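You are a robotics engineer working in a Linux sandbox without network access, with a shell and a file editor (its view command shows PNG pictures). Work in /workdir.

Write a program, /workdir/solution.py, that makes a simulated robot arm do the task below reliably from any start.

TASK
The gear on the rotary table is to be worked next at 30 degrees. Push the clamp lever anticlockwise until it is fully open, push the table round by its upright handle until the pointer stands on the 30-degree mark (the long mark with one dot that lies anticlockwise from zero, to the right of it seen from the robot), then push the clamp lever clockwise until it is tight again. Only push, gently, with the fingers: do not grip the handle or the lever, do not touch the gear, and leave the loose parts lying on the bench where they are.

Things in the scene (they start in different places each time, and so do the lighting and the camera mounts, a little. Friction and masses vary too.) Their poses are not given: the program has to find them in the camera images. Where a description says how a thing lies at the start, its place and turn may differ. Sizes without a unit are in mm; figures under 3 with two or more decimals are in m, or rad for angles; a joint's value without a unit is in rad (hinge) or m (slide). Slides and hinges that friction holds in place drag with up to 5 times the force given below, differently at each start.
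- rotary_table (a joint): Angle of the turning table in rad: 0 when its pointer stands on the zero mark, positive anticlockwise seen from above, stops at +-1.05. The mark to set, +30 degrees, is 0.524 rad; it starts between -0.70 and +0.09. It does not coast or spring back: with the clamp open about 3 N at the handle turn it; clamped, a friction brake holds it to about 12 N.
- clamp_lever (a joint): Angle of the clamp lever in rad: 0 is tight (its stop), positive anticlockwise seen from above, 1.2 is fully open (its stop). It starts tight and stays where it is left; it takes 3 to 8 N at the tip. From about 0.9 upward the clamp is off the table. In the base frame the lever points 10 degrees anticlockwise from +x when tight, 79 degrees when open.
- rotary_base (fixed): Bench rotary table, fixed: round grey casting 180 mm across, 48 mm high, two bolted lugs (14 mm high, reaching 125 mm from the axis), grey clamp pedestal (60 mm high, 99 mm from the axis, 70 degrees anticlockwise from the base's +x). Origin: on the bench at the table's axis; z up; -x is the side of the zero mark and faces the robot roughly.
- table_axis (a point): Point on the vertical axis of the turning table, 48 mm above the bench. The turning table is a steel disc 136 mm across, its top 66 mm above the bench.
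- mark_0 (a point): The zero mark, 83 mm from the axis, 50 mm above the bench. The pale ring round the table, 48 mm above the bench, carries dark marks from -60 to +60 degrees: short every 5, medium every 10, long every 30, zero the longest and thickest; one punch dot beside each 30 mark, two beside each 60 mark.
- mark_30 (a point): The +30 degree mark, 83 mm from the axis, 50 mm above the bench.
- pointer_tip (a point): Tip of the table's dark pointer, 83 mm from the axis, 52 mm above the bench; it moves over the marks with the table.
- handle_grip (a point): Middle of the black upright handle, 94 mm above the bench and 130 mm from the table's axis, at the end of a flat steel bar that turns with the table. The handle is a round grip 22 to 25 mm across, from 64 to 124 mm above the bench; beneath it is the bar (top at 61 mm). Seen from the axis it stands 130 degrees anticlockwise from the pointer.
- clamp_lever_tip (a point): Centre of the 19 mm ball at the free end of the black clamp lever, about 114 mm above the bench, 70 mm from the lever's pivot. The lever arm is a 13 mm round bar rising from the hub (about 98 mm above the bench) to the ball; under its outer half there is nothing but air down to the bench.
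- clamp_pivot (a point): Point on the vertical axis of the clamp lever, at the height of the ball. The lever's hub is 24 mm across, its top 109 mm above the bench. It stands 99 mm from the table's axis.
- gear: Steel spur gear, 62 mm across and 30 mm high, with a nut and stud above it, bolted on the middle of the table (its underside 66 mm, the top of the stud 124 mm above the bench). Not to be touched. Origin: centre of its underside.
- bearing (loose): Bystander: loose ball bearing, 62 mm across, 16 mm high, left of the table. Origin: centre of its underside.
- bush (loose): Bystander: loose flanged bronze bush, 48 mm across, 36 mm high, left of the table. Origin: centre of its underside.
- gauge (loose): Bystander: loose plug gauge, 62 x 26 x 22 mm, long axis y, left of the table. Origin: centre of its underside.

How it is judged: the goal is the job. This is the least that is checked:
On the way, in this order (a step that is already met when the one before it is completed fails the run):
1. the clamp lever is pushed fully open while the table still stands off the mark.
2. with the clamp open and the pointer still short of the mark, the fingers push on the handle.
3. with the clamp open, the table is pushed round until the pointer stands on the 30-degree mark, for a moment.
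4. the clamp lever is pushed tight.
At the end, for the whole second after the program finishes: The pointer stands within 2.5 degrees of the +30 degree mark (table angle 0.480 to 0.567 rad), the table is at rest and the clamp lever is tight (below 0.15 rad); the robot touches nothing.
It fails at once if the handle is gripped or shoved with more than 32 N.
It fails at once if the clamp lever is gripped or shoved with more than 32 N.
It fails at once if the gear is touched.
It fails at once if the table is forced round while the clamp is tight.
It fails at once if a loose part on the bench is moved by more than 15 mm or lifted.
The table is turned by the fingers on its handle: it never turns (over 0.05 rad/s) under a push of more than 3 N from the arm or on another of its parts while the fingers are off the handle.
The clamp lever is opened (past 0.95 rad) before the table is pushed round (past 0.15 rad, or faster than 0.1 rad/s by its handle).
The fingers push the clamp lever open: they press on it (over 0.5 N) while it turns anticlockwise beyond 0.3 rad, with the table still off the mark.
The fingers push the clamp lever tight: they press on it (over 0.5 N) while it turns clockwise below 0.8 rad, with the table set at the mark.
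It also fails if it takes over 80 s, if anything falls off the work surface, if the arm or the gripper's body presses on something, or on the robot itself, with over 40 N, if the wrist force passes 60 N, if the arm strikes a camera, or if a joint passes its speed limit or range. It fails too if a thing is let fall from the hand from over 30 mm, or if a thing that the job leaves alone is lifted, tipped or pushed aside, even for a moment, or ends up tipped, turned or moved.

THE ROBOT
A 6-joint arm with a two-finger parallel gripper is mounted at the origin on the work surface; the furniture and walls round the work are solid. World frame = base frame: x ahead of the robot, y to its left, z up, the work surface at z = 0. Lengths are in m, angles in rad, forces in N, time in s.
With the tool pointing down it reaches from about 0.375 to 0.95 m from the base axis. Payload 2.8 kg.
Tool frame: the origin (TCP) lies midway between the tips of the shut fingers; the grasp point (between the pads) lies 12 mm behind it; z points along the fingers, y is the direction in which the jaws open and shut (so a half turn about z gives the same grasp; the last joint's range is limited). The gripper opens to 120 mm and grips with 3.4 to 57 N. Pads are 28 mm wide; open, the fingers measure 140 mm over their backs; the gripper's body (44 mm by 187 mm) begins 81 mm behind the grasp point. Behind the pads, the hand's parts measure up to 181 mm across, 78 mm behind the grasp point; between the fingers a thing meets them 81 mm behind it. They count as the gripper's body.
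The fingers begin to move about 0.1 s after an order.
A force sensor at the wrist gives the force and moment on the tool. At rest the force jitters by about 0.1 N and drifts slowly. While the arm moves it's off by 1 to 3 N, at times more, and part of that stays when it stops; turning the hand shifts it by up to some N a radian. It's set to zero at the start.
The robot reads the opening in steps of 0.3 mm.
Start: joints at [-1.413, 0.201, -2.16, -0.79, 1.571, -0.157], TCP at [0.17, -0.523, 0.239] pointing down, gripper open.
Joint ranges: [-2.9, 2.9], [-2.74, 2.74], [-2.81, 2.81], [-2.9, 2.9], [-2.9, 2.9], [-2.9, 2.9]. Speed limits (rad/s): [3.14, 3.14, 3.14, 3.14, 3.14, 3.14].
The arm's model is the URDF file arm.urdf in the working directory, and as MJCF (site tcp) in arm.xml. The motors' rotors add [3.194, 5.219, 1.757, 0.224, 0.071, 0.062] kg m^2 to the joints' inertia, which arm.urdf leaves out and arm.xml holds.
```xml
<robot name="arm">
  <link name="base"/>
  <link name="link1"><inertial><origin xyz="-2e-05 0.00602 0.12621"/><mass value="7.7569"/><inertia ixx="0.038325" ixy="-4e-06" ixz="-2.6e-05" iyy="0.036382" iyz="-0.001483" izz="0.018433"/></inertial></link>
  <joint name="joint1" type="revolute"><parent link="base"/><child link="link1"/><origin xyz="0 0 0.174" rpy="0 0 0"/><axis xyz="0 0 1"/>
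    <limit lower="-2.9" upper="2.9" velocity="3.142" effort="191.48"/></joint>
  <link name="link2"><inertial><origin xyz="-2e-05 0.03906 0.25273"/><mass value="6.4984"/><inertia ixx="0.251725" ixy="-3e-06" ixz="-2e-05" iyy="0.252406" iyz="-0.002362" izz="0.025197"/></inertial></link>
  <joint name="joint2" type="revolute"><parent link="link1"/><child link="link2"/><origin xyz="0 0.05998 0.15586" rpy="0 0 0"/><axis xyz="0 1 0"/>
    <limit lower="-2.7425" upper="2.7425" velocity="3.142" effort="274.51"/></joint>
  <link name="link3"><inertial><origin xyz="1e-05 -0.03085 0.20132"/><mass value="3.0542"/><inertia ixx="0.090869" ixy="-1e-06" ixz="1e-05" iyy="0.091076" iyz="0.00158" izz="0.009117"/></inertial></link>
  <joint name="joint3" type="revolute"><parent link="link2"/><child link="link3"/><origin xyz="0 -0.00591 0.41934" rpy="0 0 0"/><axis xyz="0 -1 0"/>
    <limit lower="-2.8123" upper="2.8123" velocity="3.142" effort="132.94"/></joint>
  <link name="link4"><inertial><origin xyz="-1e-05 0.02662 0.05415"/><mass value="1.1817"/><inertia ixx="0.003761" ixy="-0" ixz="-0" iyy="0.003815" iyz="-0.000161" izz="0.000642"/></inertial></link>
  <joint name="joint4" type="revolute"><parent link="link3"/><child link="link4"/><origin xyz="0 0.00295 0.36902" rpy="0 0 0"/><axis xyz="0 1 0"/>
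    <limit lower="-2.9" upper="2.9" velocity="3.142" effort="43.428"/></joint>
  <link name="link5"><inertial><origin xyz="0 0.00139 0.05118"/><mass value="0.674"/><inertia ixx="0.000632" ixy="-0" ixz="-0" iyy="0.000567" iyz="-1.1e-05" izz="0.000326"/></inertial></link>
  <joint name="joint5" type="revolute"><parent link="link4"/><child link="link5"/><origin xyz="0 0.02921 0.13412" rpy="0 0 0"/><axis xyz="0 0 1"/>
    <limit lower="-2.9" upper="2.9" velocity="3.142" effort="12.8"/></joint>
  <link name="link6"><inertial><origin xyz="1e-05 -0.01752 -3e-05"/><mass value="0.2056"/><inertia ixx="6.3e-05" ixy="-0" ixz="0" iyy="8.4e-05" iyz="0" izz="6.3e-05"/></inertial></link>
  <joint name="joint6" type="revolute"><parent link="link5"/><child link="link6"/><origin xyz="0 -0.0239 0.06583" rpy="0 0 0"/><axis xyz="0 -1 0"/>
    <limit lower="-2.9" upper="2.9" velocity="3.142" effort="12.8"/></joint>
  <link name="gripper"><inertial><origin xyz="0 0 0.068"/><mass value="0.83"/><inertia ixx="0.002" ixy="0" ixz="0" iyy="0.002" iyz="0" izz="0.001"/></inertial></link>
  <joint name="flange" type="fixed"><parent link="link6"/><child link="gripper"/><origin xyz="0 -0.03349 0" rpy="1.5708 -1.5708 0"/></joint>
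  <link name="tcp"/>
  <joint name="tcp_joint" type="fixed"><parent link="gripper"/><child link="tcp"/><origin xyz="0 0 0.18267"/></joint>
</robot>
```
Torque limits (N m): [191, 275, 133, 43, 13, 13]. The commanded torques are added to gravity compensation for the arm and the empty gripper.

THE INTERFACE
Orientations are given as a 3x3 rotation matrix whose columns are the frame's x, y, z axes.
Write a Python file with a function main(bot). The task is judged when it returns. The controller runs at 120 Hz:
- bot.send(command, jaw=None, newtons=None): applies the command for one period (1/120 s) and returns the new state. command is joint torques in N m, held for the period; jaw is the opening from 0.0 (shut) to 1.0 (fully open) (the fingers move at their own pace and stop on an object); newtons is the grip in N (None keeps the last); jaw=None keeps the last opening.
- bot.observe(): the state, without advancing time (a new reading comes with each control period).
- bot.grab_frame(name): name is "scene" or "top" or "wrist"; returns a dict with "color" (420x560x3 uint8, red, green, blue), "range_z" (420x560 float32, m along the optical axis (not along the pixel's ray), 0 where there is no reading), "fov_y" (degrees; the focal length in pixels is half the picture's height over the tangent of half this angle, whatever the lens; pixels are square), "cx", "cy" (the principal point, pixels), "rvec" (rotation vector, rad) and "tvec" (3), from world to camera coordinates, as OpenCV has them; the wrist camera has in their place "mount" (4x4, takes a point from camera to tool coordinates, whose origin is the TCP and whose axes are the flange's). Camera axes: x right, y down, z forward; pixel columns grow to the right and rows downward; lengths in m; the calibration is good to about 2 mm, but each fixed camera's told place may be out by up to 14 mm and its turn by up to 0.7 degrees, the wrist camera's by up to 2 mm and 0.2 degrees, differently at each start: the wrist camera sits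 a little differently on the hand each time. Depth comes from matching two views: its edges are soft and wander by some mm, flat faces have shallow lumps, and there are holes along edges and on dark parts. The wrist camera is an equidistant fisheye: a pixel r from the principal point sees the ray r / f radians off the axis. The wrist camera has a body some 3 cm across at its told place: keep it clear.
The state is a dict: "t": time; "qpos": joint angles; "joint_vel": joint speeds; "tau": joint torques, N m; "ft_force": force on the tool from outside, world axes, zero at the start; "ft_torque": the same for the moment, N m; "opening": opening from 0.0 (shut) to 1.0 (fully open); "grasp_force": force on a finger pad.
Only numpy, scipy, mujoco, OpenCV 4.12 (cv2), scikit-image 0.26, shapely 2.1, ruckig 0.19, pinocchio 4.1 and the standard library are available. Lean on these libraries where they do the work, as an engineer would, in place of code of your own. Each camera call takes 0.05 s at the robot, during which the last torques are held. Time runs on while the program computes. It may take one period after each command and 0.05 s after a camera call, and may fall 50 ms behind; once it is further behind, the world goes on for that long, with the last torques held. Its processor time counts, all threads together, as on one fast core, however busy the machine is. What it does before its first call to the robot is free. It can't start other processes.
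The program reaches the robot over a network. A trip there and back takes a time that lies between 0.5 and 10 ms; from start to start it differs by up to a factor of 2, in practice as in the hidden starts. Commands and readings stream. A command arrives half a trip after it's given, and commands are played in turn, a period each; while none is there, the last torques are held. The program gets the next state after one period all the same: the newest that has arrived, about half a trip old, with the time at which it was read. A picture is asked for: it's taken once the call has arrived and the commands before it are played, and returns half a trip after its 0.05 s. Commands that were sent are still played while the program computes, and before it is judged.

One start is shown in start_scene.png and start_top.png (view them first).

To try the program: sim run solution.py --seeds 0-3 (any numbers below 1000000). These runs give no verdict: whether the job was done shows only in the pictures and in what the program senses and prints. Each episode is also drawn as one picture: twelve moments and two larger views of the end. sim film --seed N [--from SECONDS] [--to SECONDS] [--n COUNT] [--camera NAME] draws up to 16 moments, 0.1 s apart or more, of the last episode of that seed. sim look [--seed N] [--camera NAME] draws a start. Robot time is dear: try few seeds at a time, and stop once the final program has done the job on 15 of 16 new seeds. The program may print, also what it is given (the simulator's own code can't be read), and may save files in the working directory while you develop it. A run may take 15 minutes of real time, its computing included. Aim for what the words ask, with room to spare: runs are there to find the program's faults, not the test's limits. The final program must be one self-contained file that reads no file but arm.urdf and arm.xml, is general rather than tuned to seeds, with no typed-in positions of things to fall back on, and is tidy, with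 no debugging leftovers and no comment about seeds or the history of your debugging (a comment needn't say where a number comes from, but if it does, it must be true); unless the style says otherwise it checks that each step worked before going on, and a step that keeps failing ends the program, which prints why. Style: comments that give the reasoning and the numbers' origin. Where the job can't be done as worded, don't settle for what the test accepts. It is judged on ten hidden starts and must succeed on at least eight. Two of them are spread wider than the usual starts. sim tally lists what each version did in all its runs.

View /workdir/start_scene.png

View /workdir/start_top.png

```bash
cd /workdir; ls -la; cat arm.xml; sim --help; nproc
```

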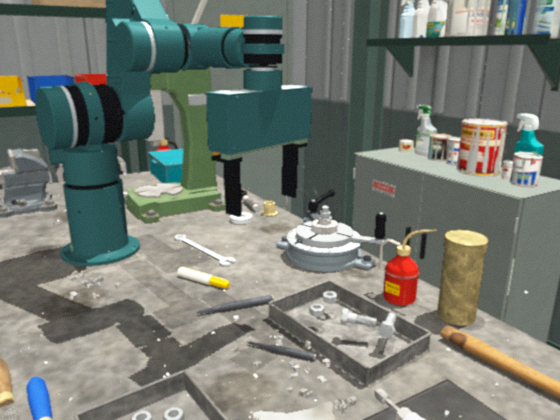

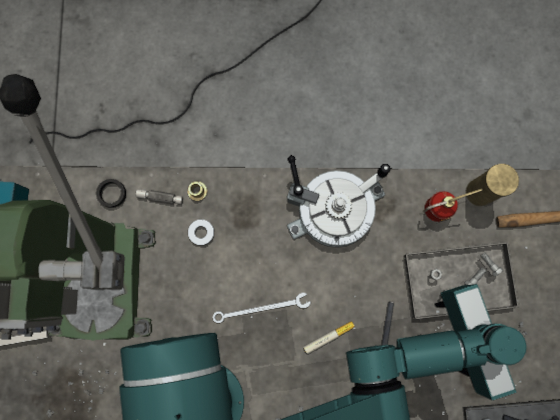

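```text
total 708
drwxr-xr-x  3 agent agent   4096 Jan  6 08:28 .
drwxr-xr-x 23 root  root    4096 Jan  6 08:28 ..
-rw-r--r--  1 agent agent   3051 Jan  1  1970 arm.urdf
-rw-r--r--  1 agent agent   2091 Jan  1  1970 arm.xml
drwxr-xr-x  2 agent agent   4096 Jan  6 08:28 pics
-rw-r--r--  1 agent agent 405575 Jan  1  1970 start_scene.png
-rw-r--r--  1 agent agent 294461 Jan  1  1970 start_top.png
<mujoco model="arm">
  <compiler angle="radian" eulerseq="XYZ"/>
  <worldbody>
    <body name="link1" pos="0 0 0.174" euler="0 0 0">
      <joint name="joint1" axis="0 0 1" range="-2.9 2.9" armature="3.19"/>
      <inertial pos="-2e-05 0.00602 0.12621" mass="7.7569" fullinertia="0.038325 0.036382 0.018433 -4e-06 -2.6e-05 -0.001483"/>
      <body name="link2" pos="0 0.05998 0.15586" euler="0 0 0">
        <joint name="joint2" axis="0 1 0" range="-2.7425 2.7425" armature="5.22"/>
        <inertial pos="-2e-05 0.03906 0.25273" mass="6.4984" fullinertia="0.251725 0.252406 0.025197 -3e-06 -2e-05 -0.002362"/>
        <body name="link3" pos="0 -0.00591 0.41934" euler="0 0 0">
          <joint name="joint3" axis="0 -1 0" range="-2.8123 2.8123" armature="1.76"/>
          <inertial pos="1e-05 -0.03085 0.20132" mass="3.0542" fullinertia="0.090869 0.091076 0.009117 -1e-06 1e-05 0.00158"/>
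          <body name="link4" pos="0 0.00295 0.36902" euler="0 0 0">
            <joint name="joint4" axis="0 1 0" range="-2.9 2.9" armature="0.224"/>
            <inertial pos="-1e-05 0.02662 0.05415" mass="1.1817" fullinertia="0.003761 0.003815 0.000642 -0 -0 -0.000161"/>
            <body name="link5" pos="0 0.02921 0.13412" euler="0 0 0">
              <joint name="joint5" axis="0 0 1" range="-2.9 2.9" armature="0.0714"/>
              <inertial pos="0 0.00139 0.05118" mass="0.674" fullinertia="0.000632 0.000567 0.000326 -0 -0 -1.1e-05"/>
              <body name="link6" pos="0 -0.0239 0.06583" euler="0 0 0">
                <joint name="joint6" axis="0 -1 0" range="-2.9 2.9" armature="0.0624"/>
                <inertial pos="1e-05 -0.01752 -3e-05" mass="0.2056" fullinertia="6.3e-05 8.4e-05 6.3e-05 -0 0 0"/>
                <body name="gripper" pos="0 -0.03349 0" euler="1.5708 -1.5708 0">
                  <inertial pos="0 0 0.068" mass="0.83" diaginertia="0.002 0.002 0.001"/>
                  <site name="tcp" pos="0 0 0.18267"/>
                </body>
              </body>
            </body>
          </body>
        </body>
      </body>
    </body>
  </worldbody>
</mujoco>usage: sim [-h] {run,look,film,tally} ...

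positional arguments:
  {run,look,film,tally}

options:
  -h, --help            show this help message and exit
4
```

```bash
cd /workdir; for c in run look film tally; do sim $c --help; done; for s in 1 2 3; do sim look --seed $s --camera top; done; sim look --seed 1 --camera wrist; ls pics; python -c "import matplotlib; print(matplotlib.__version__)"
```

```text
usage: sim run [-h] [--seeds SEEDS] [--film] program

positional arguments:
  program

options:
  -h, --help     show this help message and exit
  --seeds SEEDS
  --film
usage: sim look [-h] [--seed SEED] [--camera CAMERA]

options:
  -h, --help       show this help message and exit
  --seed SEED
  --camera CAMERA
usage: sim film [-h] [--seed SEED] [--from START] [--to STOP] [--n N]
                [--camera CAMERA]

options:
  -h, --help       show this help message and exit
  --seed SEED
  --from START
  --to STOP
  --n N
  --camera CAMERA
usage: sim tally [-h] [program]

positional arguments:
  program

options:
  -h, --help  show this help message and exit
picture: /workdir/pics/look_1.png
picture: /workdir/pics/look_2.png
picture: /workdir/pics/look_3.png
picture: /workdir/pics/look_4.png
look_1.png
look_2.png
look_3.png
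look_4.png
Traceback (most recent call last):
  File "<string>", line 1, in <module>
    import matplotlib; print(matplotlib.__version__)
    ^^^^^^^^^^^^^^^^^
ModuleNotFoundError: No module named 'matplotlib'
```

View /workdir/pics/look_1.png

View /workdir/pics/look_2.png

View /workdir/pics/look_3.png

View /workdir/pics/look_4.png

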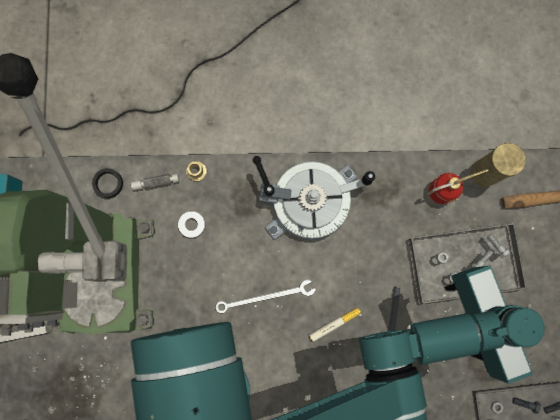

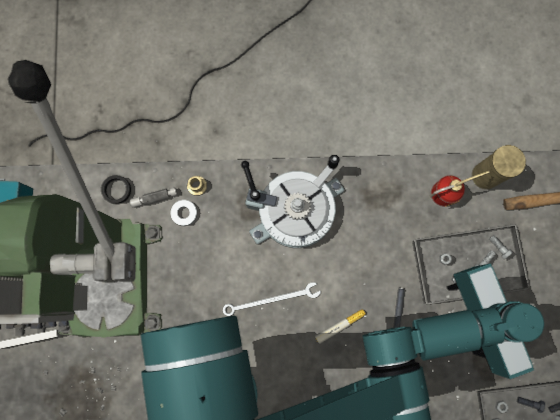

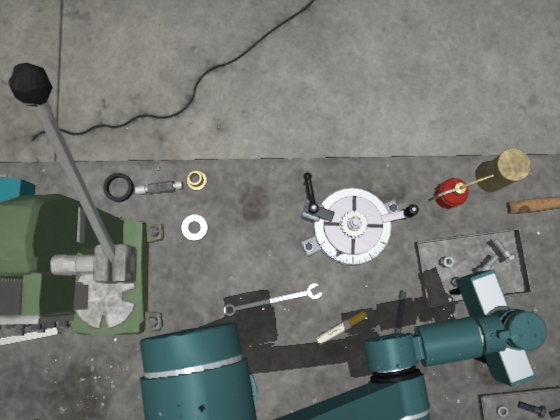

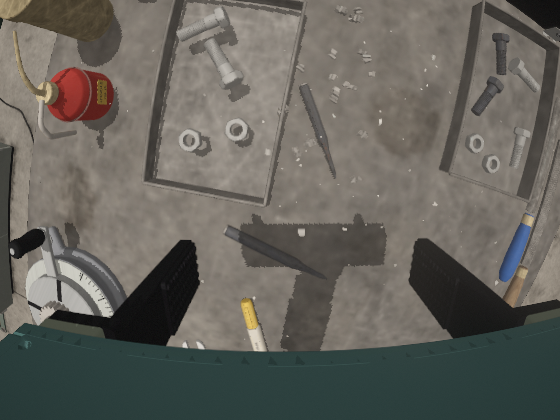

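```bash
cd /workdir; mkdir -p dev; cat > dev/dump.py <<'E'
import pickle, numpy as np, time
def main(bot):
    s=bot.observe(); print(s)
    d={n:bot.grab_frame(n) for n in ("top","scene","wrist")}
    for n in d: print(n,{k:v for k,v in d[n].items() if k not in("color","range_z")})
    d['s']=s
    pickle.dump(d,open('/workdir/dev/d0.pkl','wb'))
E
sim run dev/dump.py --seeds 0; ls dev
```

```text
seed 0: ran (1.47 s)
  peaks (forces smoothed over 0.04 s; joint_speed as a share of its limit): {'wrist_N': 0.54, 'joint_speed': 0.01}
  printed:
    {'t': 0.0, 'qpos': array([-1.41340483,  0.20542658, -2.16646864, -0.7862619 ,  1.57080478,
           -0.15744145]), 'joint_vel': array([ 0.00188573, -0.0010901 , -0.00380855, -0.00157573, -0.00313845,
           -0.00012338]), 'tau': array([ 1.53522943e-02, -2.33091720e+01,  1.49115796e+01, -3.59471303e+00,
           -3.53069030e-03,  7.47958837e-03]), 'ft_force': array([0., 0., 0.]), 'ft_torque': array([-5.58619361e-05, -7.85995288e-04,  4.75456724e-04]), 'grasp_force': 0.0, 'opening': 1.0005163224516989}
    top {'fov_y': 39.24601863953762, 'cx': 283.8305605629292, 'cy': 210.23621547254118, 'rvec': array([ 2.13897133, -2.1452949 ,  0.16703802]), 'tvec': array([-0.15169265,  0.44811806,  1.34188434])}
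    scene {'fov_y': 47.04683611727938, 'cx': 276.9236054890372, 'cy': 207.27491826451083, 'rvec': array([ 1.79651113, -0.54112127,  0.35200653]), 'tvec': array([-0.44470292,  0.13017273,  1.22229952])}
    wrist {'fov_y': 65.70646984690485, 'cx': 281.4575179663309, 'cy': 211.16637501520614, 'mount': array([[-8.63560025e-05, -9.66609079e-01, -2.56255498e-01,
             7.22112516e-02],
           [ 9.99999732e-01, -2.69686978e-04,  6.80281608e-04,
            -1.45287532e-02],
           [-7.26675150e-04, -2.56255371e-01,  9.66608844e-01,
            -1.63355131e-01],
           [ 0.00000000e+00,  0.00000000e+00,  0.00000000e+00,
             1.00000000e+00]])}
1 run
d0.pkl
dump.py
```

```bash
cd /workdir; cat > dev/v.py <<'E'
import pickle,numpy as np,cv2
d=pickle.load(open('dev/d0.pkl','rb'))
f=d['top']; R=cv2.Rodrigues(f['rvec'])[0]; t=f['tvec']; print(-R.T@t)
F=210/np.tan(np.radians(f['fov_y']/2))
v,u=np.mgrid[:420,:560]; z=f['range_z']
P=(np.stack([(u-f['cx'])/F*z,(v-f['cy'])/F*z,z],-1)-t)@R
for p in [(338,206),(384,170),(292,159),(298,190),(442,205),(500,180),(197,190),(20,95),(100,260),(300,270)]: print(p,P[p[1],p[0]])
h=cv2.applyColorMap(np.clip((P[...,2]+.02)/.17*255,0,255).astype('u1'),cv2.COLORMAP_TURBO); h[z==0]=0
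c=f['color'][...,::-1]
a=np.hstack([cv2.resize(x[130:280,260:410],None,fx=5,fy=5,interpolation=cv2.INTER_NEAREST) for x in (c,h)])
cv2.imwrite('dev/a.png',np.vstack([a,cv2.resize(np.hstack([c,h]),(1500,562))]))
f=d['scene']; R=cv2.Rodrigues(f['rvec'])[0]; t=f['tvec']; print(-R.T@t)
E
python dev/v.py
```

View /workdir/dev/a.png

```text
[ 0.2366369  -0.15032762  1.39494753]
(338, 206) [ 0.44905507 -0.2749433   0.08573471]
(384, 170) [ 5.51127924e-01 -3.96180696e-01 -4.97403281e-04]
(292, 159) [ 0.80536297 -0.18852242 -0.92259405]
(298, 190) [ 0.50144091 -0.18725825  0.00448108]
(442, 205) [ 0.45345314 -0.51402597  0.06874766]
(500, 180) [ 0.49725073 -0.624408    0.13654227]
(197, 190) [ 0.50321148  0.05612302 -0.00125858]
(20, 95) [ 0.2366369  -0.15032762  1.39494753]
(100, 260) [0.29939432 0.12491079 0.5067774 ]
(300, 270) [ 0.30986324 -0.1905962   0.00699647]
[-0.2087508  -1.20614377  0.45865243]
```

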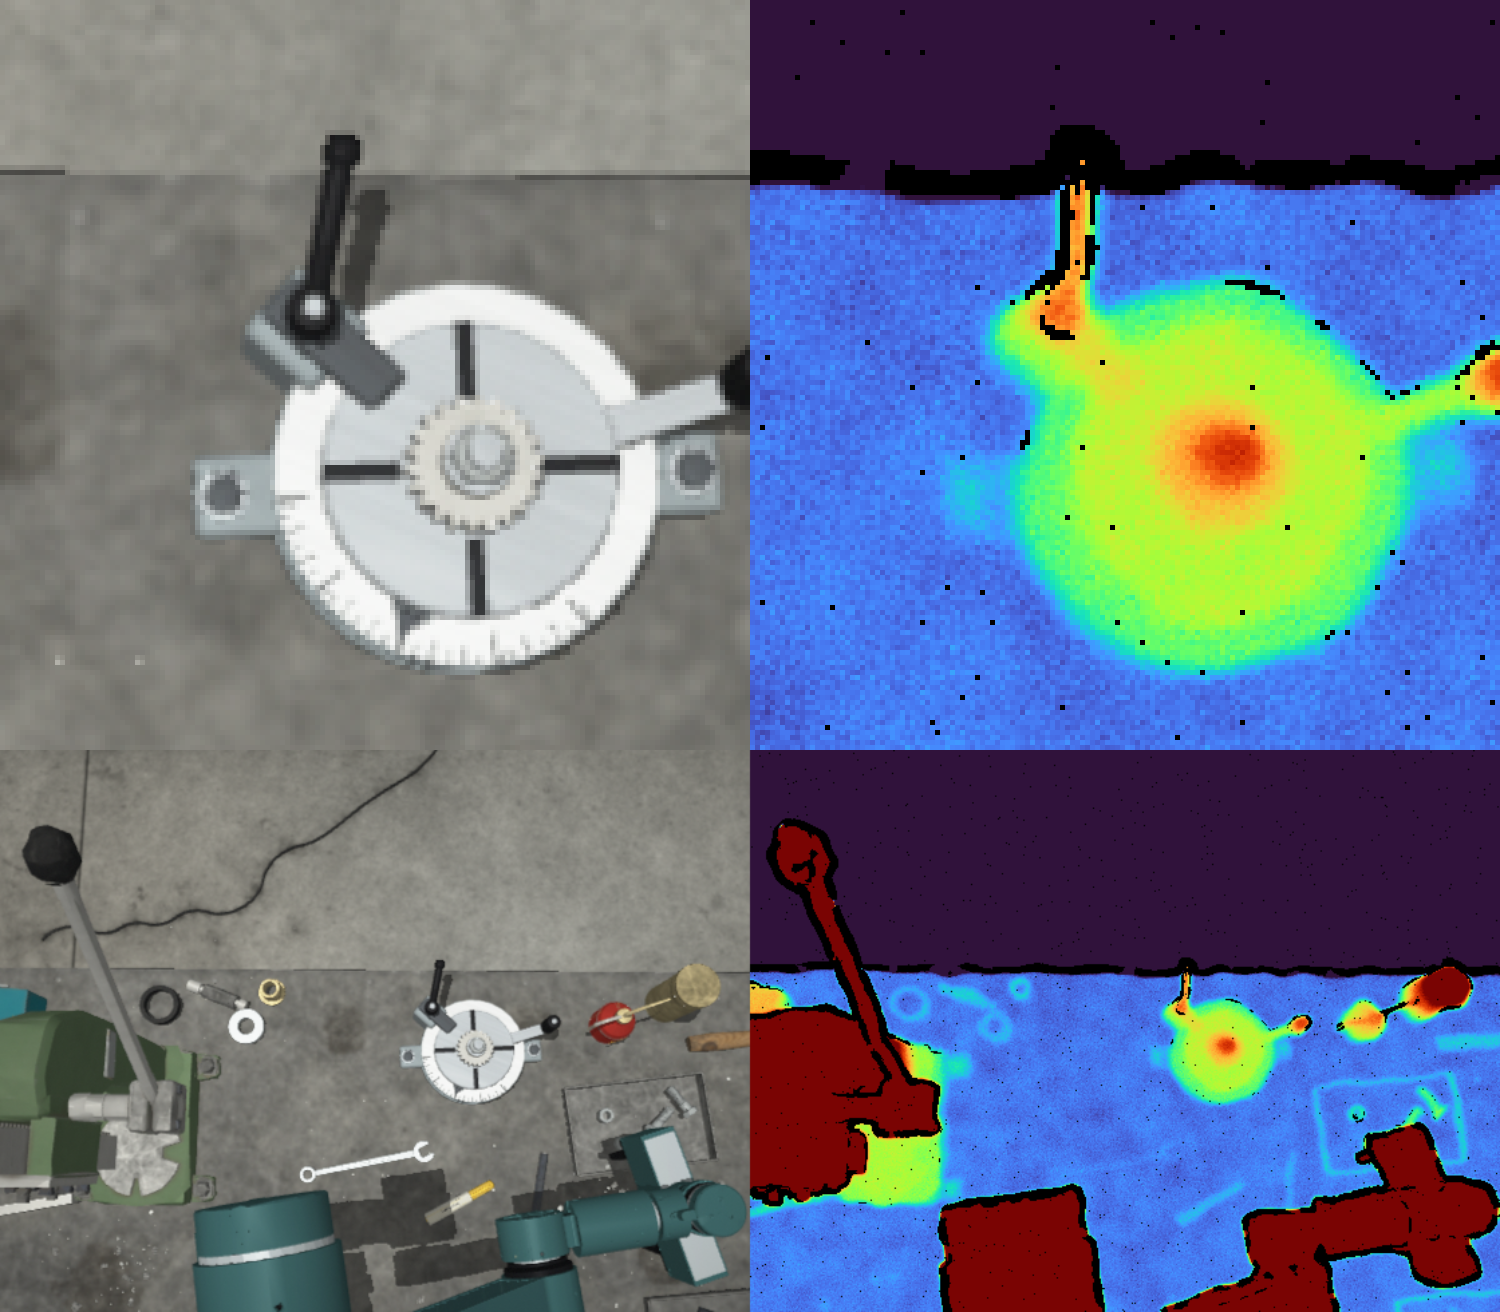

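```bash
cd /workdir; cat > dev/base.py <<'E'
import cv2
import mujoco
import numpy as np
from ruckig import InputParameter, Ruckig, Trajectory
from scipy.spatial.transform import Rotation

cv2.setNumThreads(1)
DT = 1 / 120

class Failure(Exception):
    pass

def unit(angle):
    return np.stack([np.cos(angle), np.sin(angle)], axis=-1)

def wrap(angle):
    return (angle + np.pi) % (2 * np.pi) - np.pi

def pointing_down(yaw):
    c, s = np.cos(yaw), np.sin(yaw)
    return np.array([[c, s, 0], [s, -c, 0], [0, 0, -1]])

class Arm:
    KP, KD, KI = 350.0, 32.0, 1400.0
    def __init__(self, bot):
        self.bot = bot
        self.model = mujoco.MjModel.from_xml_path("arm.xml")
        self.model.opt.gravity[:] = 0
        self.data = mujoco.MjData(self.model)
        self.state = bot.observe()
        self.q_ref = np.array(self.state["qpos"])
        self.v_ref = np.zeros(6)
        self.bias = np.zeros(6)
        self.jaw = None
        p, r = self.tool()
        self.target = np.append(p, np.arctan2(r[1, 0], r[0, 0]))
        for _ in range(3): self.q_ref = self._ik(self.target)
        self.log=[]
    def _fk(self, q):
        self.data.qpos[:] = q
        mujoco.mj_kinematics(self.model, self.data)
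        return self.data.site_xpos[0].copy(), self.data.site_xmat[0].reshape(3, 3).copy()
    def tool(self):
        return self._fk(self.state["qpos"])
    def _ik(self, pose):
        p, r = self._fk(self.q_ref)
        mujoco.mj_comPos(self.model, self.data)
        jac = np.zeros((6, 6))
        mujoco.mj_jacSite(self.model, self.data, jac[:3], jac[3:], 0)
        turn = cv2.Rodrigues(pointing_down(pose[3]) @ r.T)[0].ravel()
        turn = Rotation.from_matrix(pointing_down(pose[3]) @ r.T).as_rotvec()
        return self.q_ref + np.linalg.solve(jac, np.append(pose[:3] - p, turn))
    def step(self, pose):
        q = self._ik(pose)
        v = (q - self.q_ref) / DT
        a = np.clip((v - self.v_ref) / DT,-8,8)
        err = self.q_ref - self.state["qpos"]
        self.target, self.q_ref, self.v_ref = np.array(pose), q, v
        self.data.qpos[:] = self.state["qpos"]; self.data.qvel[:] = v
        mujoco.mj_forward(self.model, self.data)
        def inertia(x):
            out=np.zeros(6); mujoco.mj_mulM(self.model,self.data,out,x); return out
        self.bias += inertia(self.KI * err * DT)
        tau = inertia(a + self.KP * err + self.KD * (v - self.state["joint_vel"])) + self.data.qfrc_bias + self.bias
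        self.state = self.bot.send(tau, jaw=self.jaw)
        s=self.state
        self.log.append(np.r_[s['t'],pose,self.tool()[0],err,s['joint_vel'],tau,s['ft_force'],self.bias])
    def hold(self, seconds):
        for _ in range(round(seconds / DT)):
            self.step(self.target)
    def move(self, pose, speed=0.25):
        inp = InputParameter(4)
        inp.current_position = list(self.target); inp.target_position = list(pose)
        inp.max_velocity = [speed]*3+[1.2]; inp.max_acceleration=[0.6]*3+[3]; inp.max_jerk=[3]*3+[15]
        traj = Trajectory(4); Ruckig(4).calculate(inp, traj)
        for t in np.arange(DT, traj.duration + DT, DT):
            self.step(np.array(traj.at_time(min(t, traj.duration))[0]))
    def photo(self,name):
        self.state=self.bot.send(self.bias)
        f=self.bot.grab_frame(name); f['tool']=self.tool()
        self.state=self.bot.observe(); f['tool2']=self.tool()
        return f

def find_table_roughly(frame):
    depth = frame["range_z"]
    focal = depth.shape[0] / 2 / np.tan(np.radians(frame["fov_y"]) / 2)
    v, u = np.nonzero(depth)
    rays = np.column_stack([(u - frame["cx"]) / focal, (v - frame["cy"]) / focal, np.ones(len(u))])
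    pts = (rays * depth[v, u, None] - frame["tvec"]) @ cv2.Rodrigues(np.asarray(frame["rvec"]))[0]
    pts[:, 2] -= np.median(pts[np.abs(pts[:, 2]) < 0.03, 2])
    cell, reach = 0.005, 0.95
    pts = pts[(np.abs(pts[:, :2]).max(axis=1) < reach) & (pts[:,2]<0.15)&(pts[:,2]>-0.03)]
    n = round(2 * reach / cell) + 1
    height = np.zeros((n, n), np.float32)
    height[tuple(np.round((pts[:, :2] + reach) / cell).astype(int).T)] = pts[:, 2]
    radius = np.hypot(*np.mgrid[-24:25, -24:25]) * cell
    score = np.ones_like(height)
    for r0, r1, z0, z1 in [(0, .025, .08, .135), (.040, .062, .054, .080), (.070, .084, .03, .062), (.102, .120, -.03, .02)]:
        band = ((radius >= r0) & (radius <= r1)).astype(np.float32)
        score *= cv2.filter2D(((height > z0) & (height < z1)).astype(np.float32), -1, band / band.sum())
    best = np.unravel_index(score.argmax(), score.shape)
    print('score',score.max())
    return np.array(best) * cell - reach
E
cat dev/base.py > dev/e1.py; cat >> dev/e1.py <<'E'
import pickle,time
def main(bot):
    arm=Arm(bot); arm.hold(0.1)
    top=arm.photo('top'); t=time.process_time(); c=find_table_roughly(top); print(c,time.process_time()-t,arm.target)
    fs=[]
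    for yaw,z,off in [(0,0.24,0.04),(-1.57,0.24,0.06),(0,0.19,0.09)]:
        if z<0.2: arm.jaw=0.
        arm.move(np.r_[c-off*unit(yaw),z,yaw]); arm.hold(0.5)
        fs.append(arm.photo('wrist')); print(arm.state['qpos'],arm.tool()[0]-arm.target[:3])
    arm.hold(.3)
    pickle.dump(dict(top=top,c=c,fs=fs,log=np.array(arm.log)),open('/workdir/dev/e1_%d_%d.pkl'%(c[0]*1000,-c[1]*1000),'wb'))
E
sim run dev/e1.py --seeds 0-3; ls dev pics
```

```text
seed 0: ran (8.98 s)
  peaks (forces smoothed over 0.04 s; joint_speed as a share of its limit): {'wrist_N': 1.31, 'joint_speed': 0.45}
  printed:
    score 0.766399
    [ 0.415 -0.31 ] 0.07566551900000007 [ 0.16960601 -0.5185378   0.23238175 -1.25595002]
    [-0.86795354  0.06039899 -2.32559136 -0.82591826  1.57078281 -0.87484809] [ 0.0016224  -0.00117253  0.00193901]
    [-0.72161247  0.0547905  -2.32992593 -0.81122407  1.57078667  0.86047211] [-0.00089561  0.0005186  -0.0002993 ]
    [-0.95547298  0.12020936 -2.47919985 -1.02951844  1.57079988 -0.9672603 ] [-0.00010393 -0.00023495  0.00019837]
seed 1: ran (9.14 s)
  peaks (forces smoothed over 0.04 s; joint_speed as a share of its limit): {'wrist_N': 1.33, 'joint_speed': 0.45}
  printed:
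    score 0.639123
    [ 0.425 -0.22 ] 0.06673415800000004 [ 0.16961557 -0.5185238   0.23236389 -1.25598155]
    [-0.71354069 -0.04240639 -2.42925901 -0.81745823  1.57077912 -0.71827781] [0.00056271 0.00026545 0.00023106]
    [-0.55141468 -0.01600569 -2.40378698 -0.81623334  1.57083097  1.03051222] [-1.96786784e-04 -2.51207438e-06 -1.11095153e-04]
    [-0.79849913  0.01496608 -2.60136199 -1.04538876  1.5707967  -0.81035707] [-2.36698960e-04 -7.37355302e-05 -2.08439775e-04]
seed 2: ran (9.26 s)
  peaks (forces smoothed over 0.04 s; joint_speed as a share of its limit): {'wrist_N': 1.3, 'joint_speed': 0.45}
  printed:
    score 0.6232481
    [ 0.435 -0.19 ] 0.07960856399999994 [ 0.16962433 -0.51852218  0.23236573 -1.25597109]
    [-0.64505407 -0.05563015 -2.4411271  -0.81427942  1.57081058 -0.64893454] [ 2.16301704e-04  5.45928739e-04 -6.24166094e-05]
    [-0.48179515 -0.01626862 -2.40392749 -0.81415428  1.57080482  1.10010008] [-0.00058369  0.00018066 -0.00047237]
    [-7.24700897e-01 -2.09863672e-03 -2.61832906e+00 -1.04571099e+00
      1.57076241e+00 -7.36505040e-01] [-1.85611551e-04 -1.42260155e-04 -6.03727762e-05]
seed 3: ran (8.97 s)
  peaks (forces smoothed over 0.04 s; joint_speed as a share of its limit): {'wrist_N': 1.32, 'joint_speed': 0.45}
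  printed:
    score 0.7318589
    [ 0.385 -0.33 ] 0.061796587999999986 [ 0.16962437 -0.51851482  0.23235933 -1.25596418]
    [-0.9437707   0.04000642 -2.34913172 -0.82589502  1.57078086 -0.95167397] [ 0.00101933 -0.00059271  0.00093195]
    [-0.79641415  0.02243338 -2.36515742 -0.81602439  1.5707871   0.78556519] [-0.0003945   0.00018603 -0.00011847]
    [-1.03788803  0.10669586 -2.49607039 -1.03288841  1.57081168 -1.04978847] [-0.00014189 -0.00016474  0.00020503]
seed 0 drawn, picture: /workdir/pics/film_5_0.png
seed 1 drawn, picture: /workdir/pics/film_5_1.png
seed 2 drawn, picture: /workdir/pics/film_5_2.png
seed 3 drawn, picture: /workdir/pics/film_5_3.png
4 run
dev:
a.png
base.py
d0.pkl
dump.py
e1.py
e1_385_329.pkl
e1_415_309.pkl
e1_425_219.pkl
e1_435_189.pkl
v.py

pics:
film_5_0.png
film_5_1.png
film_5_2.png
film_5_3.png
look_1.png
look_2.png
look_3.png
look_4.png
```

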